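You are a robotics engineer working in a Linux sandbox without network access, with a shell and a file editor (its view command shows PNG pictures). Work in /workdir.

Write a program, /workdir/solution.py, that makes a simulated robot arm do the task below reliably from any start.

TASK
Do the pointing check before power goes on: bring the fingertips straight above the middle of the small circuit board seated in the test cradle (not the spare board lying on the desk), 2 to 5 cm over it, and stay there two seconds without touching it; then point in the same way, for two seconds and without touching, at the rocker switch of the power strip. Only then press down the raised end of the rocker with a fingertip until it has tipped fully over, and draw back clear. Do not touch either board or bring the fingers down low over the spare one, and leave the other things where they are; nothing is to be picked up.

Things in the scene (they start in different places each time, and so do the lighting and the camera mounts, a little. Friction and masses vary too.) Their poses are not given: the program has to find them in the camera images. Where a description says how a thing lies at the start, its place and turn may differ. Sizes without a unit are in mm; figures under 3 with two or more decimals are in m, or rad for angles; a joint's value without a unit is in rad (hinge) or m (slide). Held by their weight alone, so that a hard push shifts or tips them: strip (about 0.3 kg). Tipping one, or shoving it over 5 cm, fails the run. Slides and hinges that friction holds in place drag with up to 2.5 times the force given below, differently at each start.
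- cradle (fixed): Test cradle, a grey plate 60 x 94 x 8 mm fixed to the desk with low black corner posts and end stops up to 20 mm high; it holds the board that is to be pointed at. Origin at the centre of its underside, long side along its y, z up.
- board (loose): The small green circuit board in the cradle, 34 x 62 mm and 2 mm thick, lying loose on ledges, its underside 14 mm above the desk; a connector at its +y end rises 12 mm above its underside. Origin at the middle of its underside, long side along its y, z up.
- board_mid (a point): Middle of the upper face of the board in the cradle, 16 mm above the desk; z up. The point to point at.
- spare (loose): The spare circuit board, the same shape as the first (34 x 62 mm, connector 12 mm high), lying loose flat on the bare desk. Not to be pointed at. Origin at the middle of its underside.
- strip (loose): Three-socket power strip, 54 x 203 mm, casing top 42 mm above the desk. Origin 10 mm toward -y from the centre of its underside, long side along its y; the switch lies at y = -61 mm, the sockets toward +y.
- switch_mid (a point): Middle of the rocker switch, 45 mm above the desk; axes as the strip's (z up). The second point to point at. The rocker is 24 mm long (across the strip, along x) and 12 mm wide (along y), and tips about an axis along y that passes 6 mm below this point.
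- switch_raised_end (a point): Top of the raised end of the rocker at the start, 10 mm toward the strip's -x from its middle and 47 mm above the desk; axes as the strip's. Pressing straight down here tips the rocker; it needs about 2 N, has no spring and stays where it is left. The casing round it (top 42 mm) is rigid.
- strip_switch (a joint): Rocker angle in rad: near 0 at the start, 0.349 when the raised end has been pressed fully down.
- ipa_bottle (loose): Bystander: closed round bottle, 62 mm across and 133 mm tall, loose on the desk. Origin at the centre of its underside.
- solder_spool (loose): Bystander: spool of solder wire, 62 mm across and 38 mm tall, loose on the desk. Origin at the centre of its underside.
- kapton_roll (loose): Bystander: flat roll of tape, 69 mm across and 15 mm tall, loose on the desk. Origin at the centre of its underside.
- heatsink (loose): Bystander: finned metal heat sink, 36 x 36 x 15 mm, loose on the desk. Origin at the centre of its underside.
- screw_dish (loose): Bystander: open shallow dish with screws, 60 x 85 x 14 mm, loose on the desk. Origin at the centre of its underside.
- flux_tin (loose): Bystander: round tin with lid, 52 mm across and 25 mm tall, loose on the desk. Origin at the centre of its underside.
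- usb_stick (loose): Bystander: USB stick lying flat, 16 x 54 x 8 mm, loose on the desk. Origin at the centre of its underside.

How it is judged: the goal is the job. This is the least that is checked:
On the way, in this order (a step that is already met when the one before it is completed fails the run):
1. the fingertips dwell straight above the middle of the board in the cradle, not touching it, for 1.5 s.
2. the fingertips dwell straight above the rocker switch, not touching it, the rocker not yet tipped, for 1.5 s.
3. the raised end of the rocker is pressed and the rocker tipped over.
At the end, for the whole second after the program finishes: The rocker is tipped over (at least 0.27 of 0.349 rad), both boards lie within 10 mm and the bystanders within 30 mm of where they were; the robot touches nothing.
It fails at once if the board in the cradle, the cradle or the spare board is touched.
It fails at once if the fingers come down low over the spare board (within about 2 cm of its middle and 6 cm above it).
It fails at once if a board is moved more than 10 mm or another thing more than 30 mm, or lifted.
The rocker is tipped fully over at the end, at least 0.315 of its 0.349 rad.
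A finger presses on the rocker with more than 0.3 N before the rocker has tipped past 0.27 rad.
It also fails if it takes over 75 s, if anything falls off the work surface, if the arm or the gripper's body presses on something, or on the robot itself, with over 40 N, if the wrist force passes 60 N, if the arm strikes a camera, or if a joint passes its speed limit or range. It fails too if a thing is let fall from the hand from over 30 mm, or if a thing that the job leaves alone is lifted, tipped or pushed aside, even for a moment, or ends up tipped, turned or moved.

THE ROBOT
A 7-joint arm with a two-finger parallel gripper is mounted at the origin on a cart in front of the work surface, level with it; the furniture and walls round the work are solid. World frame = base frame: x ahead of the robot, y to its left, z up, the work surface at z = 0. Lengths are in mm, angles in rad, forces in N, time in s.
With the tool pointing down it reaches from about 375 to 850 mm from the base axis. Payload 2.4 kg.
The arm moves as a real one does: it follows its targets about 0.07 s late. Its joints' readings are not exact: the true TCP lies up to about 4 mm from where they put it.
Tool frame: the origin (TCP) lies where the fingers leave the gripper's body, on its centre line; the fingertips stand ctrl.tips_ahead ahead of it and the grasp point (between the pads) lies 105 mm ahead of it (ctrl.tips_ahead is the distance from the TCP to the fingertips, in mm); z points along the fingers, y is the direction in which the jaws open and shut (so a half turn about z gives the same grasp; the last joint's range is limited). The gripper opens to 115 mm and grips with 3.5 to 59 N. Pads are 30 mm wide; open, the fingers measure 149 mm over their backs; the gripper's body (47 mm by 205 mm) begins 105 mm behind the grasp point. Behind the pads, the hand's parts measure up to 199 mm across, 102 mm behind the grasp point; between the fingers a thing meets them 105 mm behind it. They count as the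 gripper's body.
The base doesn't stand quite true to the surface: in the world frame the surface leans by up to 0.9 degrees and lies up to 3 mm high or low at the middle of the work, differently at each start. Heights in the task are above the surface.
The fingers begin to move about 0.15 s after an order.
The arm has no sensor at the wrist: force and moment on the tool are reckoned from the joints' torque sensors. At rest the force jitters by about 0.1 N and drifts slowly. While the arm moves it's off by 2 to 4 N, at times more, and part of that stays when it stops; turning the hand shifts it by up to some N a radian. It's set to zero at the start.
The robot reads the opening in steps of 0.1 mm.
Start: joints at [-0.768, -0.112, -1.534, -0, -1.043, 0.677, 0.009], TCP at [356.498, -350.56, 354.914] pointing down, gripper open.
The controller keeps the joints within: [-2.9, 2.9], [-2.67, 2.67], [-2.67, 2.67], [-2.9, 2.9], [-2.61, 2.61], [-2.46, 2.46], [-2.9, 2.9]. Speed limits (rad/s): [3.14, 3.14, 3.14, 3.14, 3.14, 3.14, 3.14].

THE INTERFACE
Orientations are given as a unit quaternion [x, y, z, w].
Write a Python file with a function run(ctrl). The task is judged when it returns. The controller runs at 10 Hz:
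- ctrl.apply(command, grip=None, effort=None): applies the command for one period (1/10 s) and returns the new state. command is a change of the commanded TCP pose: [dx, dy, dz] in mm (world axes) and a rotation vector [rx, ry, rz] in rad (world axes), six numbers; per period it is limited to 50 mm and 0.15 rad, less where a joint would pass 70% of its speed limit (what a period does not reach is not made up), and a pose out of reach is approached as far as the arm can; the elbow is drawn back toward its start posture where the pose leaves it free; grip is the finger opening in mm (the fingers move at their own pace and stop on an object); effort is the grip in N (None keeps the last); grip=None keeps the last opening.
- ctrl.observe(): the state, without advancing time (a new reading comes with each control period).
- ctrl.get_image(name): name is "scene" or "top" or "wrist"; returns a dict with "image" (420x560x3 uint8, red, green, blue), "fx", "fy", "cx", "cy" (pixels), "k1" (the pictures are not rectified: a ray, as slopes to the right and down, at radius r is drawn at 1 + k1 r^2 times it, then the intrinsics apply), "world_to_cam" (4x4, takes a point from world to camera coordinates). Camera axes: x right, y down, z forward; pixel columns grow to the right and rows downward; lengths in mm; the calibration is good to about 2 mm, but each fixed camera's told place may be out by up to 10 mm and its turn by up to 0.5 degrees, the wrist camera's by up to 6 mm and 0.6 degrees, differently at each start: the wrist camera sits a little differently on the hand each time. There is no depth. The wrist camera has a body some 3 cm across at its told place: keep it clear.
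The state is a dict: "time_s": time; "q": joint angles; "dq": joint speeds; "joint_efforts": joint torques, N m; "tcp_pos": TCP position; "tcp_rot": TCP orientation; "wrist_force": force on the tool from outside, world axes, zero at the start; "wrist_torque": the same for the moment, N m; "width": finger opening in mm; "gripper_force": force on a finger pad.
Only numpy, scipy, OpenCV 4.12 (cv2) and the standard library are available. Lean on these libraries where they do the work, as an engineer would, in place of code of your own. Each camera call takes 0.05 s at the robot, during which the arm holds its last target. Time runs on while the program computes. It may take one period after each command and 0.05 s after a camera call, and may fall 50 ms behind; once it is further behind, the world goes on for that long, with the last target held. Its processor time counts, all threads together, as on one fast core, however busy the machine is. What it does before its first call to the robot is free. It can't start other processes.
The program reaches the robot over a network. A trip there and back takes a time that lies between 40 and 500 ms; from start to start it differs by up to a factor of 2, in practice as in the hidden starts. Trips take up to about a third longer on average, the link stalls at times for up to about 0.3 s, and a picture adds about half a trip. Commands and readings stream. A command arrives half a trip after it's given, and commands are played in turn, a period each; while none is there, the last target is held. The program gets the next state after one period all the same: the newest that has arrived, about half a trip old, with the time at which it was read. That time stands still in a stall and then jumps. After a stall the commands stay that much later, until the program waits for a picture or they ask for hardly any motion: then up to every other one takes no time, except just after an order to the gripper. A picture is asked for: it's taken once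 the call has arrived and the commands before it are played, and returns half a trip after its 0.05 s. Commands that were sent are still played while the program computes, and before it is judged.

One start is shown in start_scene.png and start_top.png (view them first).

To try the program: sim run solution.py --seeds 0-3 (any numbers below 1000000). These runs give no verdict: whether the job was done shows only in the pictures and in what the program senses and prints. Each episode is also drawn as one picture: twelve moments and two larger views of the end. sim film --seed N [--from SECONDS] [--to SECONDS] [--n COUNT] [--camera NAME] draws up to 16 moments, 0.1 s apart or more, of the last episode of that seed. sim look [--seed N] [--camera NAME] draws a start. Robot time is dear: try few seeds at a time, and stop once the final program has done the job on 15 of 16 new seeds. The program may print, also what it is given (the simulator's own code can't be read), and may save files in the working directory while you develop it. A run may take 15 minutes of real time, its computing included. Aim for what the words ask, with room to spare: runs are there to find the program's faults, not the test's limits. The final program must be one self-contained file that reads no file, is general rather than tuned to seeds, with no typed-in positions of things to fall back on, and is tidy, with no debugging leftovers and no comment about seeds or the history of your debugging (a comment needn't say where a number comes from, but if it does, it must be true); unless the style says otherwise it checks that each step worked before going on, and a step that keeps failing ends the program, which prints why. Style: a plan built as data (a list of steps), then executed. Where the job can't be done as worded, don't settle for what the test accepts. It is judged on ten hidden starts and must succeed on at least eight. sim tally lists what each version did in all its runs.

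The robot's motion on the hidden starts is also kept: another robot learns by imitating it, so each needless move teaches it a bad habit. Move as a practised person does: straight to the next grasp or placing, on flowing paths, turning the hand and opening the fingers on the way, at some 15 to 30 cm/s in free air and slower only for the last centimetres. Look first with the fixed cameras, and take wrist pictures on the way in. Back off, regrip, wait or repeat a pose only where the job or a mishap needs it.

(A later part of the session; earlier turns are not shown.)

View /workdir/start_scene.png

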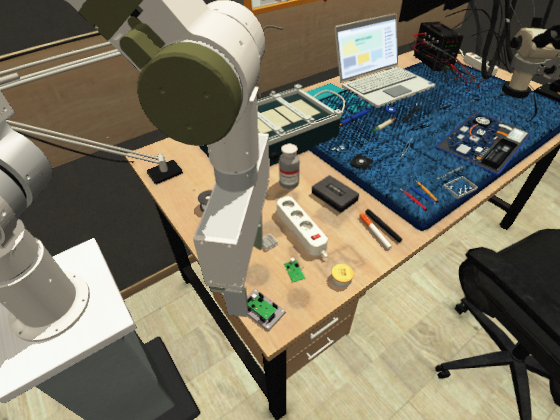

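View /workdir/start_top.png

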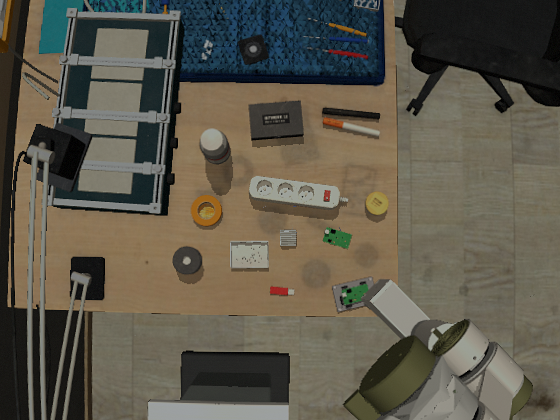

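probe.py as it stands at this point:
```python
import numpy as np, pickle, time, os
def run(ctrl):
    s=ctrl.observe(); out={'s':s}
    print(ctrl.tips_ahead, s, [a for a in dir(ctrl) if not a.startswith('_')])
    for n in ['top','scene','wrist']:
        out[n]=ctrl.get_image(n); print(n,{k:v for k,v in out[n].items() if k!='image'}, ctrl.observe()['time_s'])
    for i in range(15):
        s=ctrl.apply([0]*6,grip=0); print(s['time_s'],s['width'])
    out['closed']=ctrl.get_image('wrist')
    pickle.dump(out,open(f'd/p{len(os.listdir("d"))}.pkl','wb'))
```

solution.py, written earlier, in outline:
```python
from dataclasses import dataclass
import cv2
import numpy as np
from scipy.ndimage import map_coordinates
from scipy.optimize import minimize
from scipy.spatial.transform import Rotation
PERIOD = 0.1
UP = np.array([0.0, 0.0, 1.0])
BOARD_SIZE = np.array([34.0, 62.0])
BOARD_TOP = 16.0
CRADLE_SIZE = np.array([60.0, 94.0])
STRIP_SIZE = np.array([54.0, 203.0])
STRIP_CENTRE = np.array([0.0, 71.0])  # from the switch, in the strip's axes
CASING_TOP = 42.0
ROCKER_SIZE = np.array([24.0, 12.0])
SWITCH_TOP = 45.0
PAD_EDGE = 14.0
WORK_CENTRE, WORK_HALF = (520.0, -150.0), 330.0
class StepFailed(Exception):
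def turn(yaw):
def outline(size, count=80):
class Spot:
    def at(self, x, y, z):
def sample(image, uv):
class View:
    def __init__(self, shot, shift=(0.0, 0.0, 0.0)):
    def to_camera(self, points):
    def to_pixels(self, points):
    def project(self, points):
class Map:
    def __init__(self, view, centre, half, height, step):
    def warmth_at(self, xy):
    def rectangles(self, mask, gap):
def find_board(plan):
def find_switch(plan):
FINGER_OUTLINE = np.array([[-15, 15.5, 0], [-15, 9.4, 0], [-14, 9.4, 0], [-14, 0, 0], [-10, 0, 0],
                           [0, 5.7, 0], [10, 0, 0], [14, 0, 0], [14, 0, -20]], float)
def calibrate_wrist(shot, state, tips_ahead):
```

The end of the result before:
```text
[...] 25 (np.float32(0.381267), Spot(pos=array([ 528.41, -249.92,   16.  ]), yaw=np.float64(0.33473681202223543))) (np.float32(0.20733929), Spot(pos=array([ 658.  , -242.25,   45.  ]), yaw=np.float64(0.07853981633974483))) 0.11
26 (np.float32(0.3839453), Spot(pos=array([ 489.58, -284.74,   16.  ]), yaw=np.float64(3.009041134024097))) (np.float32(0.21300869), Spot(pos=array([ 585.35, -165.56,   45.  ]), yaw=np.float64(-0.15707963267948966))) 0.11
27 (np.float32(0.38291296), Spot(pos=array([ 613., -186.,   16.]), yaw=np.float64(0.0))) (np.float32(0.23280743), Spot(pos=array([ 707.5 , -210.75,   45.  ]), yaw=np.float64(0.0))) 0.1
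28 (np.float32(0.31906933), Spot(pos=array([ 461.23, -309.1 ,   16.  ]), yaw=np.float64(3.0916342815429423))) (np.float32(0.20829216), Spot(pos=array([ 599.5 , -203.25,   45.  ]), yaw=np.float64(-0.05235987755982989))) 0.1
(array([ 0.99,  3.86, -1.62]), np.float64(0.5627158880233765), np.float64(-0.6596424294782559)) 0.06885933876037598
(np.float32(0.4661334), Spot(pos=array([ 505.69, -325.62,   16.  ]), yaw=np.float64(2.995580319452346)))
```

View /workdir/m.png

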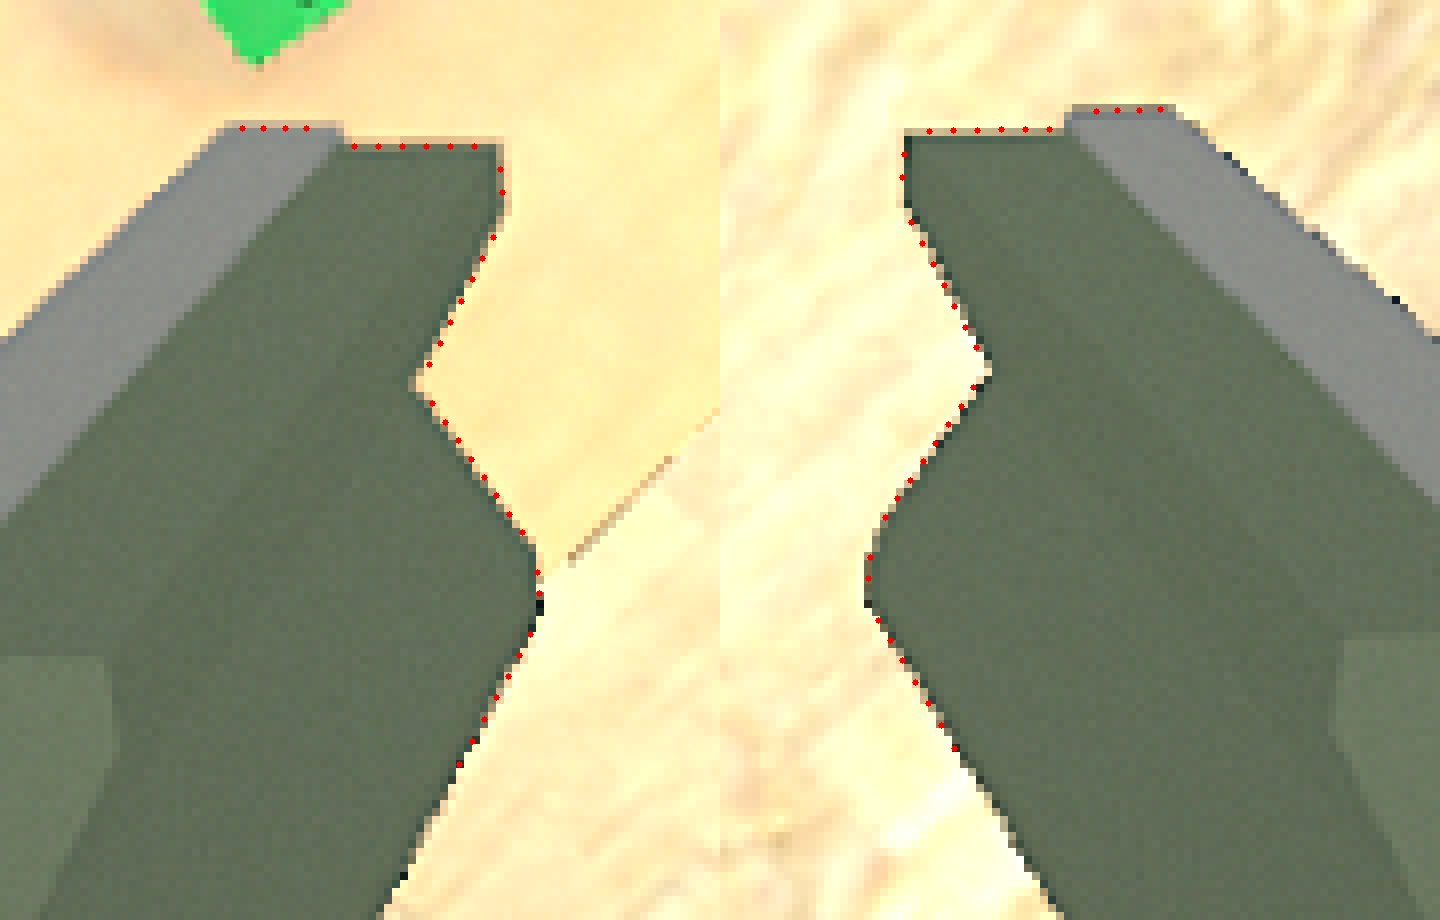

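```bash
cd /workdir; cp solution.py probe.py; cat >> probe.py <<'E'

from scipy.interpolate import BPoly
def down(yaw): return Rotation.from_euler('z',yaw)*Rotation.from_euler('y',np.pi)
class Arm:
    def __init__(s,ctrl):
        s.ctrl=ctrl; s.state=ctrl.observe(); s.pos=s.state['tcp_pos'].copy(); s.rot=Rotation.from_quat(s.state['tcp_rot']); s.log=[]
    @property
    def tips(s): return s.pos+s.rot.apply([0,0,s.ctrl.tips_ahead])
    def cmd(s,tips,rot,grip=None):
        pos=tips-rot.apply([0,0,s.ctrl.tips_ahead])
        s.state=s.ctrl.apply(np.r_[pos-s.pos,(rot*s.rot.inv()).as_rotvec()],grip=grip); s.pos,s.rot=pos,rot
        s.log.append((tips,s.state))
    def move(s,pts,yaw,speed,grip=None):
        c=BPoly(np.array([s.tips]+pts)[:,None,:],[0,1])(np.linspace(0,1,60))
        L=np.r_[0,np.cumsum(np.linalg.norm(np.diff(c,axis=0),axis=1))]
        n=max(4,int(np.ceil(1.5*L[-1]/speed/PERIOD))); r0=s.rot; rv=(down(yaw)*r0.inv()).as_rotvec()
        for t in np.arange(1,n+1)/n:
            u=t*t*(3-2*t)
            s.cmd(np.array([np.interp(u*L[-1],L,k) for k in c.T]),Rotation.from_rotvec(rv*u)*r0,grip)
    def hold(s,n):
        for _ in range(n): s.cmd(s.tips,s.rot)
def run(ctrl):
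    import pickle,os
    np.set_printoptions(precision=2,suppress=True)
    a=Arm(ctrl); D={'s':a.state}
    def pic(k,n='wrist'):
        D[k]=ctrl.get_image(n); D[k]['state']=ctrl.observe(); D[k]['cmd']=a.tips; return D[k]
    pic('top','top'); pic('wrist')
    sh,q,roll,_=calibrate_wrist(D['wrist'],a.state,ctrl.tips_ahead); print(sh,q,roll)
    b=find_board(Map(View(D['top']),WORK_CENTRE,WORK_HALF,16,1.5))[1] or find_board(Map(View(D['wrist'],sh),WORK_CENTRE,WORK_HALF,16,1.5))[1]
    w=find_switch(Map(View(D['top']),WORK_CENTRE,WORK_HALF,45,1.5))[1]
    print(b,w)
    b.yaw=w.yaw
    a.move([b.at(-25,0,100)],w.yaw,280,0)
    b=find_board(Map(View(pic('b1'),sh),b.pos,90,16,.5))[1]; print(b); b.yaw=w.yaw
    a.move([b.at(0,0,70),b.at(0,0,35)],w.yaw,200); a.hold(5); pic('b2')
    a.move([b.at(0,0,120),w.at(-35,0,100),w.at(-35,0,55)],w.yaw,280)
    w=find_switch(Map(View(pic('w1'),sh),w.pos,200,45,.7))[1]; print(w)
    a.move([w.at(0,0,35)],w.yaw,200); a.hold(5); pic('w2')
    a.move([w.at(-22,0,25),w.at(-22,0,10)],w.yaw,100); a.hold(4); pic('w3')
    f0=a.state['wrist_force'].copy(); k=len(a.log)
    for i in range(60):
        a.cmd(a.tips-[0,0,.4],a.rot)
        if a.state['wrist_force'][2]-f0[2]>12: break
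    a.hold(5);pic('w4');pic('w4s','scene')
    for t,s in a.log[k:]: print(round(s['time_s'],2),t-w.pos,s['tcp_pos']-w.pos-[0,0,116.4],s['wrist_force']-f0)
    a.move([a.tips+[0,0,30],w.at(-35,0,55)],w.yaw,200); a.hold(2); pic('w5')
    D['log']=a.log; D['w']=(w.pos,w.yaw); D['sh']=sh
    pickle.dump(D,open(f'd/q{os.getpid()}_{int(w.pos[0])}.pkl','wb'))
E
sim run probe.py --seeds 0; sim run probe.py --seeds 8; ls d
```

```text
seed 0: ran (16.16 s, 0.05 s of it while the program computed)
  peaks (forces smoothed over 0.04 s; joint_speed as a share of its limit): {'wrist_N': 15.67, 'joint_speed': 0.23}
  printed:
    [ 0.97  3.85 -1.65] 0.5618739724159241 -0.6712024126437337
    Spot(pos=array([ 509.44, -327.92,   16.  ]), yaw=np.float64(3.0244838730790846)) Spot(pos=array([ 604.92, -328.38,   45.  ]), yaw=np.float64(-0.15707963267948966))
    Spot(pos=array([ 505.27, -326.51,   16.  ]), yaw=np.float64(3.0100043993903784))
    Spot(pos=array([ 600.59, -326.35,   45.  ]), yaw=np.float64(-0.20943951023931956))
    7.51 [-21.52   4.57   9.6 ] [-21.54   4.16  12.73] [ 1.71 -0.46  0.49]
    7.62 [-21.52   4.57   9.2 ] [-21.32   4.04  12.62] [ 2.12 -0.19  0.37]
    7.7 [-21.52   4.57   8.8 ] [-21.3    4.02  12.57] [2.07 0.02 0.3 ]
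    7.79 [-21.52   4.57   8.4 ] [-21.23   4.    12.32] [2.33 0.39 0.18]
    7.9 [-21.52   4.57   8.  ] [-21.24   3.97  11.94] [2.51 0.19 0.61]
    8.01 [-21.52   4.57   7.6 ] [-21.04   3.87  11.78] [2.27 0.13 0.79]
    8.12 [-21.52   4.57   7.2 ] [-20.89   3.79  11.53] [2.54 0.45 0.88]
    8.22 [-21.52   4.57   6.8 ] [-20.81   3.75  11.25] [2.28 0.35 1.16]
    8.3 [-21.52   4.57   6.4 ] [-20.7    3.69  11.07] [2.   0.19 1.48]
    8.42 [-21.52   4.57   6.  ] [-20.61   3.65  10.76] [1.52 0.02 1.79]
    8.52 [-21.52   4.57   5.6 ] [-20.49   3.56  10.52] [ 1.82 -0.08  1.82]
    8.62 [-21.52   4.57   5.2 ] [-20.37   3.52  10.26] [ 1.7  -0.2   1.64]
    8.72 [-21.52   4.57   4.8 ] [-20.27   3.43  10.02] [ 1.58 -0.07  1.83]
    8.8 [-21.52   4.57   4.4 ] [-20.34   3.48   9.59] [ 1.94 -0.03  1.79]
    8.92 [-21.52   4.57   4.  ] [-20.81   3.74   8.52] [ 1.83 -0.17  1.98]
    9.02 [-21.52   4.57   3.6 ] [-20.87   3.77   7.96] [ 1.22 -0.8   2.11]
    9.12 [-21.52   4.57   3.2 ] [-20.91   3.8    7.54] [ 1.04 -1.19  2.07]
    9.22 [-21.52   4.57   2.8 ] [-20.94   3.83   7.1 ] [ 1.09 -1.14  2.43]
    9.32 [-21.52   4.57   2.4 ] [-20.99   3.83   6.66] [ 1.19 -0.9   2.99]
    9.42 [-21.52   4.57   2.  ] [-21.01   3.85   6.23] [ 1.33 -1.06  2.4 ]
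    9.45 [-21.52   4.57   1.6 ] [-21.     3.83   6.1 ] [ 1.12 -0.95  2.47]
    9.59 [-21.52   4.57   1.2 ] [-21.     3.85   5.52] [ 1.25 -1.19  2.42]
    9.72 [-21.52   4.57   0.8 ] [-21.     3.86   5.02] [ 1.16 -1.97  2.25]
    9.82 [-21.52   4.57   0.4 ] [-21.01   3.85   4.63] [ 1.46 -2.06  2.68]
    9.92 [-21.52   4.57  -0.  ] [-21.01   3.86   4.22] [ 1.37 -2.29  3.38]
    10.02 [-21.52   4.57  -0.4 ] [-20.92   4.     3.81] [ 0.68 -2.8   3.02]
    10.12 [-21.52   4.57  -0.8 ] [-20.94   3.96   3.43] [ 1.18 -2.02  3.25]
    10.2 [-21.52   4.57  -1.2 ] [-20.91   3.99   3.09] [ 1.21 -2.14  3.11]
    10.32 [-21.52   4.57  -1.6 ] [-20.94   3.97   2.58] [ 1.47 -2.54  3.21]
    10.42 [-21.52   4.57  -2.  ] [-20.95   3.98   2.2 ] [ 1.39 -2.16  3.31]
    10.51 [-21.52   4.57  -2.4 ] [-20.95   3.97   1.83] [ 1.34 -1.57  3.13]
    10.62 [-21.52   4.57  -2.8 ] [-20.94   3.98   1.41] [ 1.36 -1.63  3.31]
    10.7 [-21.52   4.57  -3.2 ] [-20.94   3.98   1.11] [ 1.72 -1.67  3.42]
    10.8 [-21.52   4.57  -3.6 ] [-20.93   3.99   0.7 ] [ 1.38 -1.57  3.61]
    10.91 [-21.52   4.57  -4.  ] [-20.96   3.96   0.27] [ 1.41 -1.26  3.74]
    11.01 [-21.52   4.57  -4.4 ] [-20.93   3.99  -0.13] [ 1.51 -1.21  3.02]
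    11.12 [-21.52   4.57  -4.8 ] [-20.94   3.97  -0.52] [ 0.94 -1.45  3.45]
    11.22 [-21.52   4.57  -5.2 ] [-20.92   3.97  -0.63] [ 0.46 -1.18  4.34]
    11.32 [-21.52   4.57  -5.6 ] [-20.92   3.95  -0.76] [-0.05 -1.15  5.65]
    11.4 [-21.52   4.57  -6.  ] [-21.05   4.    -1.08] [-0.65 -0.78  6.47]
    11.53 [-21.52   4.57  -6.4 ] [-20.95   3.89  -1.77] [-0.53 -0.64  6.14]
    11.59 [-21.52   4.57  -6.8 ] [-20.99   3.9   -2.15] [-0.36 -0.39  6.46]
    11.72 [-21.52   4.57  -7.2 ] [-20.98   3.87  -2.75] [-0.05 -0.58  6.73]
    11.81 [-21.52   4.57  -7.6 ] [-20.96   3.85  -3.13] [-0.03 -0.6   6.75]
    11.92 [-21.52   4.57  -8.  ] [-20.95   3.83  -3.56] [ 0.56 -0.53  6.87]
    12.02 [-21.52   4.57  -8.4 ] [-20.95   3.78  -3.85] [ 0.24 -0.68  7.75]
    12.11 [-21.52   4.57  -8.8 ] [-20.94   3.81  -3.89] [-0.03 -0.44  9.24]
    12.22 [-21.52   4.57  -9.2 ] [-20.92   3.8   -3.95] [-0.56 -0.07 10.65]
    12.32 [-21.52   4.57  -9.6 ] [-20.9    3.8   -3.99] [-0.98  0.25 11.95]
    12.4 [-21.52   4.57 -10.  ] [-20.89   3.78  -4.01] [-1.47  0.45 13.3 ]
    12.52 [-21.52   4.57 -10.  ] [-20.75   3.75  -4.03] [-1.41  0.72 14.02]
    12.62 [-21.52   4.57 -10.  ] [-20.38   3.55  -4.09] [-1.57  1.2  15.11]
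    12.72 [-21.52   4.57 -10.  ] [-20.38   3.57  -4.15] [-1.9   1.47 16.39]
    12.82 [-21.52   4.57 -10.  ] [-20.35   3.55  -4.13] [-1.83  1.57 16.56]
    12.91 [-21.52   4.57 -10.  ] [-20.39   3.57  -4.17] [-1.84  1.52 16.59]
seed 0 drawn, picture: /workdir/pics/film_2_0.png
1 run
seed 8: ran (16.95 s, 0.15 s of it while the program computed)
  peaks (forces smoothed over 0.04 s; joint_speed as a share of its limit): {'wrist_N': 11.45, 'joint_speed': 0.45}
  printed:
    [-2.2   2.22 -1.21] 0.6947311758995056 0.5603499602595121
    Spot(pos=array([ 405.78, -331.49,   16.  ]), yaw=np.float64(2.994514256067987)) Spot(pos=array([ 545.11, -179.19,   45.  ]), yaw=np.float64(0.1308996938995747))
    Spot(pos=array([ 406.82, -331.12,   16.  ]), yaw=np.float64(2.9962825950317997))
    Spot(pos=array([ 545.3 , -174.32,   45.  ]), yaw=np.float64(0.10471975511965978))
    7.39 [-21.88  -2.3    9.6 ] [-19.67  -5.49  18.43] [-0.72 -0.33  0.79]
    7.49 [-21.88  -2.3    9.2 ] [-19.68  -5.52  18.37] [-0.75 -0.21  1.08]
    7.59 [-21.88  -2.3    8.8 ] [-19.6   -5.54  18.28] [-0.64 -0.1   1.32]
    7.7 [-21.88  -2.3    8.4 ] [-19.46  -5.52  18.  ] [-1.17  0.14  1.32]
    7.8 [-21.88  -2.3    8.  ] [-19.17  -5.44  17.77] [-1.47  0.08  1.6 ]
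    7.89 [-21.88  -2.3    7.6 ] [-19.08  -5.5   17.61] [-1.43 -0.06  1.67]
    8.0 [-21.88  -2.3    7.2 ] [-18.87  -5.59  17.35] [-1.37 -0.19  1.88]
    8.09 [-21.88  -2.3    6.8 ] [-19.22  -5.45  16.64] [-1.99 -1.18  2.82]
    8.2 [-21.88  -2.3    6.4 ] [-19.4   -5.41  16.  ] [-1.43 -1.68  2.36]
    8.3 [-21.88  -2.3    6.  ] [-19.38  -5.39  15.56] [-1.61 -1.36  2.04]
    8.4 [-21.88  -2.3    5.6 ] [-19.41  -5.38  15.14] [-1.15 -1.28  2.12]
    8.49 [-21.88  -2.3    5.2 ] [-19.43  -5.39  14.77] [-1.47 -0.86  2.35]
    8.6 [-21.88  -2.3    4.8 ] [-19.41  -5.28  14.31] [-1.9  -1.61  2.63]
    8.7 [-21.88  -2.3    4.4 ] [-19.42  -5.24  13.92] [-1.41 -1.39  2.66]
    8.79 [-21.88  -2.3    4.  ] [-19.4   -5.23  13.56] [-1.64 -1.18  2.78]
    8.9 [-21.88  -2.3    3.6 ] [-19.42  -5.27  13.14] [-1.6  -0.13  2.45]
    8.99 [-21.88  -2.3    3.2 ] [-19.42  -5.25  12.77] [-0.93 -0.48  2.94]
    9.09 [-21.88  -2.3    2.8 ] [-19.41  -5.24  12.37] [-0.67 -0.72  2.74]
    9.2 [-21.88  -2.3    2.4 ] [-19.42  -5.26  11.93] [-0.78 -0.98  2.56]
    9.28 [-21.88  -2.3    2.  ] [-19.41  -5.25  11.62] [-1.1  -0.5   2.38]
    9.4 [-21.88  -2.3    1.6 ] [-19.42  -5.26  11.14] [-0.98 -0.38  2.5 ]
    9.47 [-21.88  -2.3    1.2 ] [-19.41  -5.24  10.82] [-1.8   0.09  2.36]
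    9.59 [-21.88  -2.3    0.8 ] [-19.4   -5.25  10.38] [-1.75  0.58  1.77]
    9.7 [-21.88  -2.3    0.4 ] [-19.42  -5.25   9.93] [-1.9   0.14  2.2 ]
    9.8 [-21.88  -2.3   -0.  ] [-19.41  -5.26   9.53] [-1.59 -0.12  2.71]
    9.9 [-21.88  -2.3   -0.4 ] [-19.42  -5.27   9.16] [-1.52  0.17  2.55]
    9.99 [-21.88  -2.3   -0.8 ] [-19.4   -5.27   8.81] [-1.81  0.23  2.38]
    10.11 [-21.88  -2.3   -1.2 ] [-19.43  -5.24   8.31] [-2.72  0.34  2.58]
    10.2 [-21.88  -2.3   -1.6 ] [-19.43  -5.27   7.94] [-2.54  0.08  2.89]
    10.28 [-21.88  -2.3   -2.  ] [-19.41  -5.26   7.63] [-2.31 -0.17  3.1 ]
    10.4 [-21.88  -2.3   -2.4 ] [-19.4   -5.26   7.18] [-2.45 -0.52  2.6 ]
    10.5 [-21.88  -2.3   -2.8 ] [-19.43  -5.27   6.75] [-2.33 -0.39  2.74]
    10.61 [-21.88  -2.3   -3.2 ] [-19.42  -5.25   6.33] [-2.16 -0.37  3.07]
    10.7 [-21.88  -2.3   -3.6 ] [-19.41  -5.25   5.97] [-2.2  -0.41  3.08]
    10.8 [-21.88  -2.3   -4.  ] [-19.43  -5.26   5.54] [-1.85 -0.24  2.98]
    10.9 [-21.88  -2.3   -4.4 ] [-19.42  -5.26   5.16] [-1.43 -1.01  2.81]
    11.01 [-21.88  -2.3   -4.8 ] [-19.44  -5.27   4.71] [-1.64 -0.37  3.21]
    11.02 [-21.88  -2.3   -5.2 ] [-19.42  -5.25   4.69] [-1.47 -0.3   3.37]
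    11.02 [-21.88  -2.3   -5.6 ] [-19.42  -5.25   4.69] [-1.47 -0.3   3.37]
    11.29 [-21.88  -2.3   -6.  ] [-19.45  -5.25   3.62] [-1.66  0.16  2.35]
    11.4 [-21.88  -2.3   -6.4 ] [-19.41  -5.27   3.6 ] [-1.72  0.18  2.1 ]
    11.49 [-21.88  -2.3   -6.8 ] [-19.36  -5.29   2.91] [-1.8  -0.02  1.43]
    11.59 [-21.88  -2.3   -7.2 ] [-19.54  -5.22   2.4 ] [-1.62 -0.8   1.42]
    11.7 [-21.88  -2.3   -7.6 ] [-19.37  -5.29   2.07] [-1.63 -0.86  1.55]
    11.79 [-21.88  -2.3   -8.  ] [-19.38  -5.28   1.73] [-1.64 -1.07  1.82]
    11.89 [-21.88  -2.3   -8.4 ] [-19.41  -5.27   1.28] [-1.71 -1.07  1.71]
    12.0 [-21.88  -2.3   -8.8 ] [-19.41  -5.27   0.88] [-1.89 -1.35  1.8 ]
    12.09 [-21.88  -2.3   -9.2 ] [-19.43  -5.28   0.5 ] [-2.41 -1.53  1.42]
    12.2 [-21.88  -2.3   -9.6 ] [-19.42  -5.24   0.04] [-2.09 -1.41  1.82]
    12.29 [-21.88  -2.3  -10.  ] [-19.43  -5.28  -0.31] [-1.94 -1.26  2.08]
    12.4 [-21.88  -2.3  -10.4 ] [-19.42  -5.28  -0.7 ] [-1.76 -1.52  2.98]
    12.5 [-21.88  -2.3  -10.8 ] [-19.41  -5.28  -0.88] [-2.18 -1.46  4.4 ]
    12.58 [-21.88  -2.3  -11.2 ] [-19.38  -5.3   -0.98] [-2.53 -1.47  5.85]
    12.71 [-21.88  -2.3  -11.6 ] [-19.51  -5.32  -1.37] [-2.83 -1.41  7.26]
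    12.8 [-21.88  -2.3  -12.  ] [-19.32  -5.37  -1.84] [-2.36 -1.29  7.11]
    12.9 [-21.88  -2.3  -12.4 ] [-19.39  -5.41  -2.38] [-2.66 -0.93  7.42]
    13.0 [-21.88  -2.3  -12.8 ] [-19.39  -5.42  -2.74] [-2.64 -0.8   8.14]
    13.1 [-21.88  -2.3  -13.2 ] [-19.3   -5.44  -2.98] [-3.11 -0.56  8.63]
    13.2 [-21.88  -2.3  -13.6 ] [-19.21  -5.46  -3.14] [-3.13 -0.24  9.28]
    13.28 [-21.88  -2.3  -14.  ] [-19.16  -5.48  -3.32] [-3.24 -0.2   9.88]
    13.39 [-21.88  -2.3  -14.  ] [-19.07  -5.51  -3.52] [-3.39 -0.68 10.89]
    13.51 [-21.88  -2.3  -14.  ] [-19.    -5.53  -3.8 ] [-3.45 -0.72 11.85]
    13.6 [-21.88  -2.3  -14.  ] [-18.96  -5.56  -3.96] [-3.65 -0.49 12.84]
    13.71 [-21.88  -2.3  -14.  ] [-18.95  -5.57  -3.93] [-3.67 -0.35 12.84]
    13.8 [-21.88  -2.3  -14.  ] [-18.97  -5.56  -3.96] [-3.85 -0.02 12.91]
seed 8 drawn, picture: /workdir/pics/film_3_8.png
1 run
p0.pkl
q1258_600.pkl
q1277_545.pkl
```

```bash
cd /workdir; cat > t2.py <<'E'
from solution import *
import pickle,glob
np.set_printoptions(precision=2,suppress=True,linewidth=150)
rows=[]
for f in sorted(glob.glob('d/q*')):
    D=pickle.load(open(f,'rb')); print(f,D['s']['tcp_pos'],D['s']['q'],Rotation.from_quat(D['s']['tcp_rot']).apply([0,0,116.4]))
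    for t,s in D['log'][:62]:
        R=Rotation.from_quat(s['tcp_rot']);print(round(s['time_s'],2),t,s['tcp_pos']+R.apply([0,0,116.4])-t,R.apply([0,0,116.4])[:2],s['wrist_force'],round(s['width']))
    for k in ['b1','b2','w1','w2','w3','w4','w5']:
        s=D[k]['state'];R=Rotation.from_quat(s['tcp_rot']);T=np.eye(4);T[:3,:3]=R.as_matrix();T[:3,3]=s['tcp_pos']
        print(k,s['time_s'],s['tcp_pos']+R.apply([0,0,116.4])-D[k]['cmd'],np.linalg.inv(D[k]['world_to_cam']@T)[:3,3])
    rows.append(np.hstack([D[k]['image'] for k in ['b1','b2','w1']]));rows.append(np.hstack([D[k]['image'] for k in ['w2','w4','w5']]))
cv2.imwrite('m.png',np.vstack(rows)[...,::-1])
E
python3 t2.py
```

View /workdir/m.png

```text
d/q1258_600.pkl [ 355.93 -349.94  351.89] [-0.77 -0.11 -1.53  0.   -1.05  0.68  0.01] [  -0.69    0.67 -116.4 ]
0.72 [ 358.86 -348.56  232.15] [-3.61 -0.73  3.39] [-0.69  0.67] [-0.09 -0.46 -0.19] 115
0.86 [ 368.71 -346.64  223.06] [-13.47  -2.63  12.46] [-0.69  0.67] [-0.03 -0.54 -0.13] 115
0.97 [ 383.21 -343.81  209.68] [-27.98  -5.5   25.85] [-0.71  0.66] [-0.28 -0.62 -0.38] 115
1.05 [ 400.82 -340.38  193.43] [-42.33  -9.23  41.66] [-0.45  0.28] [-2.95  0.53  0.33] 114
1.17 [ 419.99 -336.64  175.75] [-46.53 -12.7   50.53] [ 0.37 -0.45] [-3.65  0.25  1.6 ] 103
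1.25 [ 439.16 -332.9   158.06] [-53.96 -13.56  57.07] [ 0.46 -0.3 ] [ 0.66 -0.6   0.62] 93
1.36 [ 456.77 -329.46  141.81] [-55.67 -15.17  59.99] [ 0.64 -0.65] [-3.34 -0.15  1.94] 79
1.45 [ 471.28 -326.64  128.43] [-53.78 -13.48  54.94] [ 0.36 -0.36] [-3.   -0.45  0.13] 68
1.55 [ 481.12 -324.72  119.35] [-46.04 -10.16  43.58] [-0.01 -0.02] [-3.96  0.34 -0.16] 56
1.66 [ 484.74 -324.01  116.  ] [-31.46  -6.59  27.56] [-0.21  0.11] [-3.46  1.66 -1.76] 42
2.18 [ 487.55 -324.35  111.72] [-2.63 -0.36  5.25] [0.44 0.05] [-4.5   1.74 -3.26] 0
2.27 [ 493.79 -325.11  100.54] [-8.32  0.02 17.03] [ 0.61 -0.04] [-5.51  1.22 -2.59] 0
2.38 [ 500.02 -325.87   85.1 ] [-14.42   1.05  32.81] [ 0.67 -0.02] [-5.81  1.56 -3.44] 0
2.48 [ 503.87 -326.34   68.89] [-14.46   0.19  49.02] [ 1.36 -0.5 ] [-6.26  0.92 -1.7 ] 0
2.58 [ 505.15 -326.5    56.13] [-7.54 -1.62 53.03] [ 1.99 -0.9 ] [-2.43  0.19  2.16] 0
2.68 [ 505.27 -326.51   51.  ] [-3.5  -0.41 39.68] [ 1.2  -0.27] [-4.76 -0.13 -0.5 ] 0
2.78 [ 505.27 -326.51   51.  ] [ 2.19 -1.8  23.84] [ 1.41 -0.39] [-3.98  0.45  0.11] 0
2.88 [ 505.27 -326.51   51.  ] [ 2.38 -1.04  9.51] [ 1.04 -0.14] [-2.8  -0.44 -0.  ] 0
2.98 [ 505.27 -326.51   51.  ] [0.41 0.15 2.12] [0.55 0.16] [-3.05  0.98 -0.04] 0
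3.08 [ 505.27 -326.51   51.  ] [ 2.11 -0.9   3.02] [ 1.01 -0.15] [-1.77  1.16 -0.59] 0
3.18 [ 505.27 -326.51   51.  ] [ 1.7  -0.67  2.34] [ 0.92 -0.08] [-2.5   0.18 -1.17] 0
3.66 [ 505.38 -326.51   56.77] [ 1.76 -0.77 -3.31] [ 0.96 -0.11] [-4.64  0.39 -1.21] 0
3.77 [ 506.73 -326.43   71.91] [  0.83  -1.09 -18.23] [ 1.08 -0.19] [-4.55  0.29 -1.24] 0
3.87 [ 511.92 -326.15   92.73] [ -4.78  -1.14 -39.06] [ 1.01 -0.14] [-3.95 -0.37 -1.94] 0
3.97 [ 524.19 -325.47  113.93] [-19.26  -0.27 -56.08] [0.53 0.19] [-4.22 -0.03 -4.29] 0
4.07 [ 544.88 -324.32  126.39] [-39.62  -0.7  -52.41] [0.09 0.45] [-6.42  1.63 -3.78] 0
4.16 [ 564.22 -323.25  119.61] [-49.43  -4.21 -22.55] [ 1.29 -0.34] [-4.61  1.06 -1.46] 0
4.27 [ 569.96 -322.93  105.75] [-42.22  -3.9   16.14] [ 1.53 -0.49] [-7.45  0.25 -2.84] 0
4.36 [ 570.35 -322.91  100.  ] [-21.49  -3.99  36.73] [ 2.47 -0.99] [-6.89 -0.5  -0.55] 0
4.84 [ 575.08 -323.45   96.87] [-2.09 -0.36  8.89] [ 1.29 -0.24] [-5.13  0.17 -0.7 ] 0
4.94 [ 585.47 -324.63   90.  ] [-12.8    1.41  15.18] [ 1.2  -0.17] [-4.88  0.54 -1.1 ] 0
5.04 [ 595.86 -325.82   83.12] [-22.16   1.62  21.09] [ 1.3  -0.27] [-4.79  0.09  1.67] 0
5.14 [ 600.59 -326.35   80.  ] [-23.64   2.2   16.66] [0.71 0.03] [-7.79 -0.29 -0.79] 0
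5.24 [ 600.59 -326.35   80.  ] [-12.56   0.81   9.45] [ 1.13 -0.14] [-3.34 -0.01 -0.73] 0
5.32 [ 600.59 -326.35   80.  ] [-7.19  0.34  5.76] [ 0.66 -0.  ] [-5.05  0.94 -1.81] 0
5.43 [ 600.59 -326.35   80.  ] [0.48 0.03 0.19] [0.66 0.02] [-4.56 -0.84  0.18] 0
5.53 [ 600.59 -326.35   80.  ] [ 0.63 -0.05  0.46] [0.55 0.05] [-5.01 -0.56 -0.48] 0
5.64 [ 600.59 -326.35   80.  ] [ 1.26 -0.48  1.13] [ 0.68 -0.08] [-4.83  0.01 -1.13] 0
6.14 [ 598.28 -325.86   78.88] [ 4.1  -1.39  4.06] [ 0.96 -0.24] [-3.82  0.57 -2.41] 0
6.22 [ 592.7  -324.68   75.71] [ 9.75 -2.52  7.37] [ 0.98 -0.24] [-3.61  0.31 -2.61] 0
6.33 [ 586.13 -323.28   70.54] [16.3  -3.98 12.66] [ 1.   -0.25] [-3.32  0.55 -2.94] 0
6.43 [ 581.13 -322.22   63.81] [21.3  -5.09 20.86] [ 1.41 -0.49] [-2.98 -0.02 -1.51] 0
6.54 [ 579.24 -321.82   57.6 ] [17.97 -2.73 23.66] [ 1.47 -0.49] [-2.33 -0.34  0.14] 0
6.62 [ 579.07 -321.78   55.  ] [10.93 -0.84 20.5 ] [ 1.07 -0.29] [-3.32  0.52  0.53] 0
6.74 [ 579.07 -321.78   55.  ] [ 3.99 -0.27 12.27] [ 0.95 -0.24] [-3.95  1.2   0.24] 0
6.83 [ 579.07 -321.78   55.  ] [0.96 0.22 6.03] [ 0.73 -0.11] [-3.6   0.33 -1.58] 0
6.93 [ 579.07 -321.78   55.  ] [0.2  0.1  4.44] [ 0.74 -0.12] [-4.15  1.85 -0.52] 0
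7.04 [ 579.07 -321.78   55.  ] [ 1.61 -0.83  5.12] [ 1.13 -0.34] [-5.03  0.95 -1.23] 0
7.51 [ 579.07 -321.78   54.6 ] [ 0.77 -0.56  3.13] [ 0.79 -0.15] [-3.31  0.49 -0.74] 0
7.62 [ 579.07 -321.78   54.2 ] [ 1.05 -0.72  3.42] [ 0.86 -0.19] [-2.91  0.76 -0.86] 0
7.7 [ 579.07 -321.78   53.8 ] [ 1.08 -0.75  3.77] [ 0.87 -0.19] [-2.96  0.97 -0.93] 0
7.79 [ 579.07 -321.78   53.4 ] [ 1.17 -0.78  3.93] [ 0.88 -0.2 ] [-2.7   1.34 -1.05] 0
7.9 [ 579.07 -321.78   53.  ] [ 1.14 -0.8   3.94] [ 0.86 -0.19] [-2.52  1.14 -0.62] 0
8.01 [ 579.07 -321.78   52.6 ] [ 1.4  -0.93  4.18] [ 0.92 -0.22] [-2.76  1.08 -0.44] 0
8.12 [ 579.07 -321.78   52.2 ] [ 1.59 -1.03  4.34] [ 0.96 -0.25] [-2.49  1.4  -0.35] 0
8.22 [ 579.07 -321.78   51.8 ] [ 1.68 -1.08  4.46] [ 0.98 -0.25] [-2.75  1.3  -0.07] 0
8.3 [ 579.07 -321.78   51.4 ] [ 1.82 -1.15  4.67] [ 1.01 -0.27] [-3.02  1.14  0.25] 0
8.42 [ 579.07 -321.78   51.  ] [ 1.93 -1.21  4.77] [ 1.03 -0.28] [-3.5   0.97  0.56] 0
8.52 [ 579.07 -321.78   50.6 ] [ 2.09 -1.31  4.92] [ 1.06 -0.3 ] [-3.2   0.87  0.59] 0
8.62 [ 579.07 -321.78   50.2 ] [ 2.23 -1.37  5.06] [ 1.08 -0.32] [-3.33  0.75  0.41] 0
8.72 [ 579.07 -321.78   49.8 ] [ 2.37 -1.48  5.23] [ 1.12 -0.34] [-3.44  0.88  0.6 ] 0
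8.8 [ 579.07 -321.78   49.4 ] [ 2.3  -1.43  5.19] [ 1.11 -0.33] [-3.09  0.92  0.56] 0
b1 2.0667 [ 0.05 -1.35  1.51] [-74.26  -0.79 -75.1 ]
b2 3.5667 [ 2.13 -0.91  2.72] [-77.18   0.67 -75.88]
w1 4.7417 [ 2.7  -0.44  6.25] [-75.47   1.31 -77.65]
w2 6.0417 [ 1.83 -0.8   2.7 ] [-77.25   0.66 -75.05]
w3 7.3833 [ 0.9  -0.64  3.05] [-77.61   0.58 -77.43]
w4 13.3083 [ 2.23 -1.32  5.85] [-77.5    0.58 -76.43]
w5 14.7333 [ 2.1  -1.14  4.55] [-77.06   0.7  -74.9 ]
d/q1277_545.pkl [ 354.06 -347.54  346.4 ] [-0.77 -0.11 -1.54  0.   -1.05  0.68  0.01] [  -1.42    1.59 -116.38]
0.75 [ 354.21 -345.33  223.71] [-1.62 -0.55  6.2 ] [-1.44  1.61] [ 3.2   1.28 -1.08] 115
0.84 [ 358.26 -343.73  207.42] [-5.85 -1.92 22.11] [-1.51  1.69] [ 2.43  1.01 -1.32] 115
0.95 [ 363.8  -341.54  185.15] [-10.68  -4.93  44.23] [-1.25  1.41] [ 1.14  2.75 -0.5 ] 115
1.05 [ 369.83 -339.16  160.88] [-12.73  -8.37  59.68] [-0.44  0.62] [ 0.58 -0.05  2.7 ] 110
1.14 [ 375.37 -336.98  138.61] [-14.74  -8.72  64.3 ] [-0.32  0.49] [0.58 1.59 1.39] 100
1.26 [ 379.42 -335.38  122.32] [-13.41  -6.64  54.13] [-0.2  0.7] [-0.64  1.41  0.52] 86
1.34 [ 380.99 -334.76  116.  ] [-9.87 -4.93 40.66] [0.13 0.73] [2.43 1.87 0.28] 75
1.76 [ 384.36 -334.28  111.93] [-3.64 -1.41  7.89] [0.86 0.8 ] [3.67 2.82 1.88] 24
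1.83 [ 392.   -333.21  101.15] [-11.63  -1.52  17.94] [0.71 1.02] [2.37 2.74 0.51] 14
1.96 [ 399.9  -332.09   85.89] [-14.34  -4.6   35.08] [1.61 0.22] [ 1.51  2.4  -0.32] 2
2.06 [ 404.96 -331.38   69.44] [-11.51  -6.46  46.82] [ 2.24 -0.35] [1.34 0.99 1.88] 0
2.16 [ 406.67 -331.14   56.3 ] [-4.72 -4.97 45.97] [ 2.14 -0.13] [3.42 2.11 0.51] 0
2.2 [ 406.82 -331.12   51.  ] [-0.77 -5.19 45.14] [ 2.3  -0.25] [3.64 1.34 0.66] 0
2.2 [ 406.82 -331.12   51.  ] [-0.77 -5.19 45.14] [ 2.3  -0.25] [3.64 1.34 0.66] 0
2.46 [ 406.82 -331.12   51.  ] [ 1.72 -0.51 10.1 ] [1.11 0.75] [ 3.74  2.01 -1.37] 0
2.55 [ 406.82 -331.12   51.  ] [ 5.25 -3.39 13.  ] [ 2.01 -0.04] [3.79 0.39 1.09] 0
2.66 [ 406.82 -331.12   51.  ] [ 4.13 -2.61 10.48] [1.81 0.13] [ 2.27 -0.27  0.1 ] 0
2.73 [ 406.82 -331.12   51.  ] [ 5.63 -3.67  9.96] [ 2.23 -0.2 ] [ 2.93 -0.59  0.67] 0
3.17 [ 406.9  -331.     54.84] [ 4.75 -3.18  5.  ] [ 2.03 -0.03] [ 3.7  -0.09  0.79] 0
3.27 [ 407.9  -329.58   65.36] [ 3.66 -4.59 -5.67] [ 2.   -0.02] [ 3.78 -0.35  1.02] 0
3.38 [ 411.61 -324.31   80.25] [ -0.02  -9.87 -20.52] [ 2.   -0.02] [ 3.61 -0.35  0.81] 0
3.48 [ 419.34 -313.31   95.81] [-11.09 -17.71 -33.61] [1.05 0.77] [ 3.05 -0.13 -3.38] 0
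3.56 [ 430.69 -297.16  108.93] [-20.59 -31.62 -34.82] [1.04 0.73] [ 2.83 -0.46 -4.22] 0
3.67 [ 444.34 -277.74  118.51] [-23.56 -44.41 -21.27] [ 2.09 -0.08] [ 4.15 -0.24 -2.16] 0
3.77 [ 459.05 -256.82  124.36] [-27.5  -50.91 -11.21] [ 2.31 -0.13] [ 1.77 -1.24 -0.55] 0
3.88 [ 473.72 -235.96  126.65] [-28.94 -53.12  -2.04] [ 2.43 -0.09] [ 1.76 -1.19 -0.94] 0
3.98 [ 487.35 -216.56  125.49] [-27.94 -51.53   6.65] [2.5 0. ] [ 2.6  -0.79 -1.13] 0
4.08 [ 498.9  -200.14  120.82] [-24.61 -46.3   16.78] [2.76 0.  ] [-0.21 -0.74 -0.63] 0
4.17 [ 506.96 -188.66  112.76] [-18.59 -36.93  26.88] [2.92 0.06] [ 1.57  0.02 -0.94] 0
4.28 [ 510.14 -184.15  103.8 ] [-11.68 -24.36  32.32] [2.54 0.25] [3.6  0.25 0.24] 0
4.38 [ 510.41 -183.76  100.  ] [-2.33 -8.84 29.21] [2.16 0.45] [1.98 1.55 1.16] 0
4.84 [ 515.87 -182.28   96.88] [-0.28 -4.34 12.74] [2.08 0.  ] [ 2.97  2.26 -0.72] 0
4.94 [ 527.86 -179.04   90.  ] [-12.6   -7.55  19.32] [2.02 0.01] [3.32 1.54 0.12] 0
5.05 [ 539.85 -175.8    83.13] [-22.48 -10.99  23.43] [ 1.95 -0.09] [2.75 0.24 2.19] 0
5.13 [ 545.3  -174.32   80.  ] [-22.25  -9.88  20.16] [1.47 0.12] [1.52 0.01 0.36] 0
5.24 [ 545.3  -174.32   80.  ] [-7.23 -6.34 11.79] [1.83 0.04] [2.07 0.1  1.3 ] 0
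5.34 [ 545.3  -174.32   80.  ] [ 0.78 -3.19  5.12] [1.57 0.18] [ 2.46 -1.14 -1.31] 0
5.44 [ 545.3  -174.32   80.  ] [ 3.13 -2.45  5.  ] [1.53 0.18] [ 2.59 -0.23  0.02] 0
5.54 [ 545.3  -174.32   80.  ] [ 4.29 -3.53  6.64] [ 1.78 -0.04] [ 3.51  1.04 -0.84] 0
5.64 [ 545.3  -174.32   80.  ] [ 3.4  -3.03  6.11] [1.52 0.07] [ 3.58  1.55 -1.85] 0
6.05 [ 542.96 -174.57   78.88] [ 6.96 -3.28  9.52] [ 1.98 -0.09] [ 2.66 -0.19 -1.61] 0
6.16 [ 537.28 -175.17   75.71] [12.5  -2.65 12.84] [ 1.95 -0.08] [ 3.14 -0.49 -1.48] 0
6.25 [ 530.6  -175.87   70.54] [19.18 -1.92 18.84] [ 2.07 -0.11] [ 3.33 -0.46 -2.16] 0
6.36 [ 525.52 -176.4    63.81] [23.8  -1.35 26.04] [ 2.78 -0.36] [ 5.06  0.27 -0.29] 0
6.43 [ 523.6  -176.61   57.6 ] [19.46 -0.04 28.  ] [ 2.34 -0.18] [5.01 0.53 0.29] 0
6.53 [ 523.42 -176.62   55.  ] [11.03 -0.91 23.62] [ 1.92 -0.09] [ 3.65 -0.08  0.05] 0
6.65 [ 523.42 -176.62   55.  ] [ 4.86 -1.88 15.59] [ 1.65 -0.02] [ 2.97  0.23 -0.37] 0
6.73 [ 523.42 -176.62   55.  ] [ 2.46 -2.02 11.16] [1.48 0.05] [ 4.17  0.39 -0.26] 0
6.84 [ 523.42 -176.62   55.  ] [ 4.07 -2.95 10.58] [ 2.04 -0.14] [ 3.95  0.74 -1.33] 0
6.93 [ 523.42 -176.62   55.  ] [ 4.88 -3.39 10.78] [ 2.25 -0.22] [ 4.95  1.18 -1.31] 0
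7.39 [ 523.42 -176.62   54.6 ] [ 4.07 -3.27  8.85] [ 1.86 -0.08] [ 4.23  0.85 -0.53] 0
7.49 [ 523.42 -176.62   54.2 ] [ 4.06 -3.3   9.18] [ 1.85 -0.08] [ 4.2   0.97 -0.24] 0
7.59 [ 523.42 -176.62   53.8 ] [ 4.14 -3.33  9.5 ] [ 1.86 -0.09] [4.31 1.08 0.  ] 0
7.7 [ 523.42 -176.62   53.4 ] [ 4.31 -3.3   9.61] [ 1.89 -0.07] [3.78 1.32 0.  ] 0
7.8 [ 523.42 -176.62   53.  ] [ 4.68 -3.2   9.79] [ 1.97 -0.05] [3.48 1.26 0.28] 0
7.89 [ 523.42 -176.62   52.6 ] [ 4.79 -3.26 10.03] [ 1.99 -0.06] [3.53 1.12 0.36] 0
8.0 [ 523.42 -176.62   52.2 ] [ 5.07 -3.38 10.17] [ 2.06 -0.09] [3.58 0.99 0.56] 0
8.09 [ 523.42 -176.62   51.8 ] [ 4.63 -3.2   9.85] [ 1.96 -0.05] [ 2.96 -0.    1.51] 0
8.2 [ 523.42 -176.62   51.4 ] [ 4.4  -3.15  9.62] [ 1.92 -0.04] [ 3.52 -0.5   1.04] 0
8.3 [ 523.42 -176.62   51.  ] [ 4.42 -3.13  9.57] [ 1.92 -0.04] [ 3.34 -0.18  0.72] 0
8.4 [ 523.42 -176.62   50.6 ] [ 4.38 -3.12  9.56] [ 1.92 -0.03] [ 3.8 -0.1  0.8] 0
8.49 [ 523.42 -176.62   50.2 ] [ 4.37 -3.13  9.58] [ 1.91 -0.04] [3.48 0.32 1.03] 0
b1 1.65 [-2.37  0.58  2.77] [-76.37  -2.33 -80.18]
b2 3.075 [ 4.97 -3.27  9.18] [-77.65   0.41 -77.05]
w1 4.7 [ 4.03 -2.3   9.28] [-78.87   0.65 -82.03]
w2 5.9667 [ 4.57 -3.46  8.21] [-77.08   0.67 -75.07]
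w3 7.3 [ 4.08 -3.3   8.56] [-77.52   0.6  -76.96]
w4 14.1583 [ 4.95 -3.33 10.06] [-77.48   0.59 -76.43]
w5 15.5583 [ 4.6  -3.11  9.3 ] [-77.23   0.67 -75.81]
```

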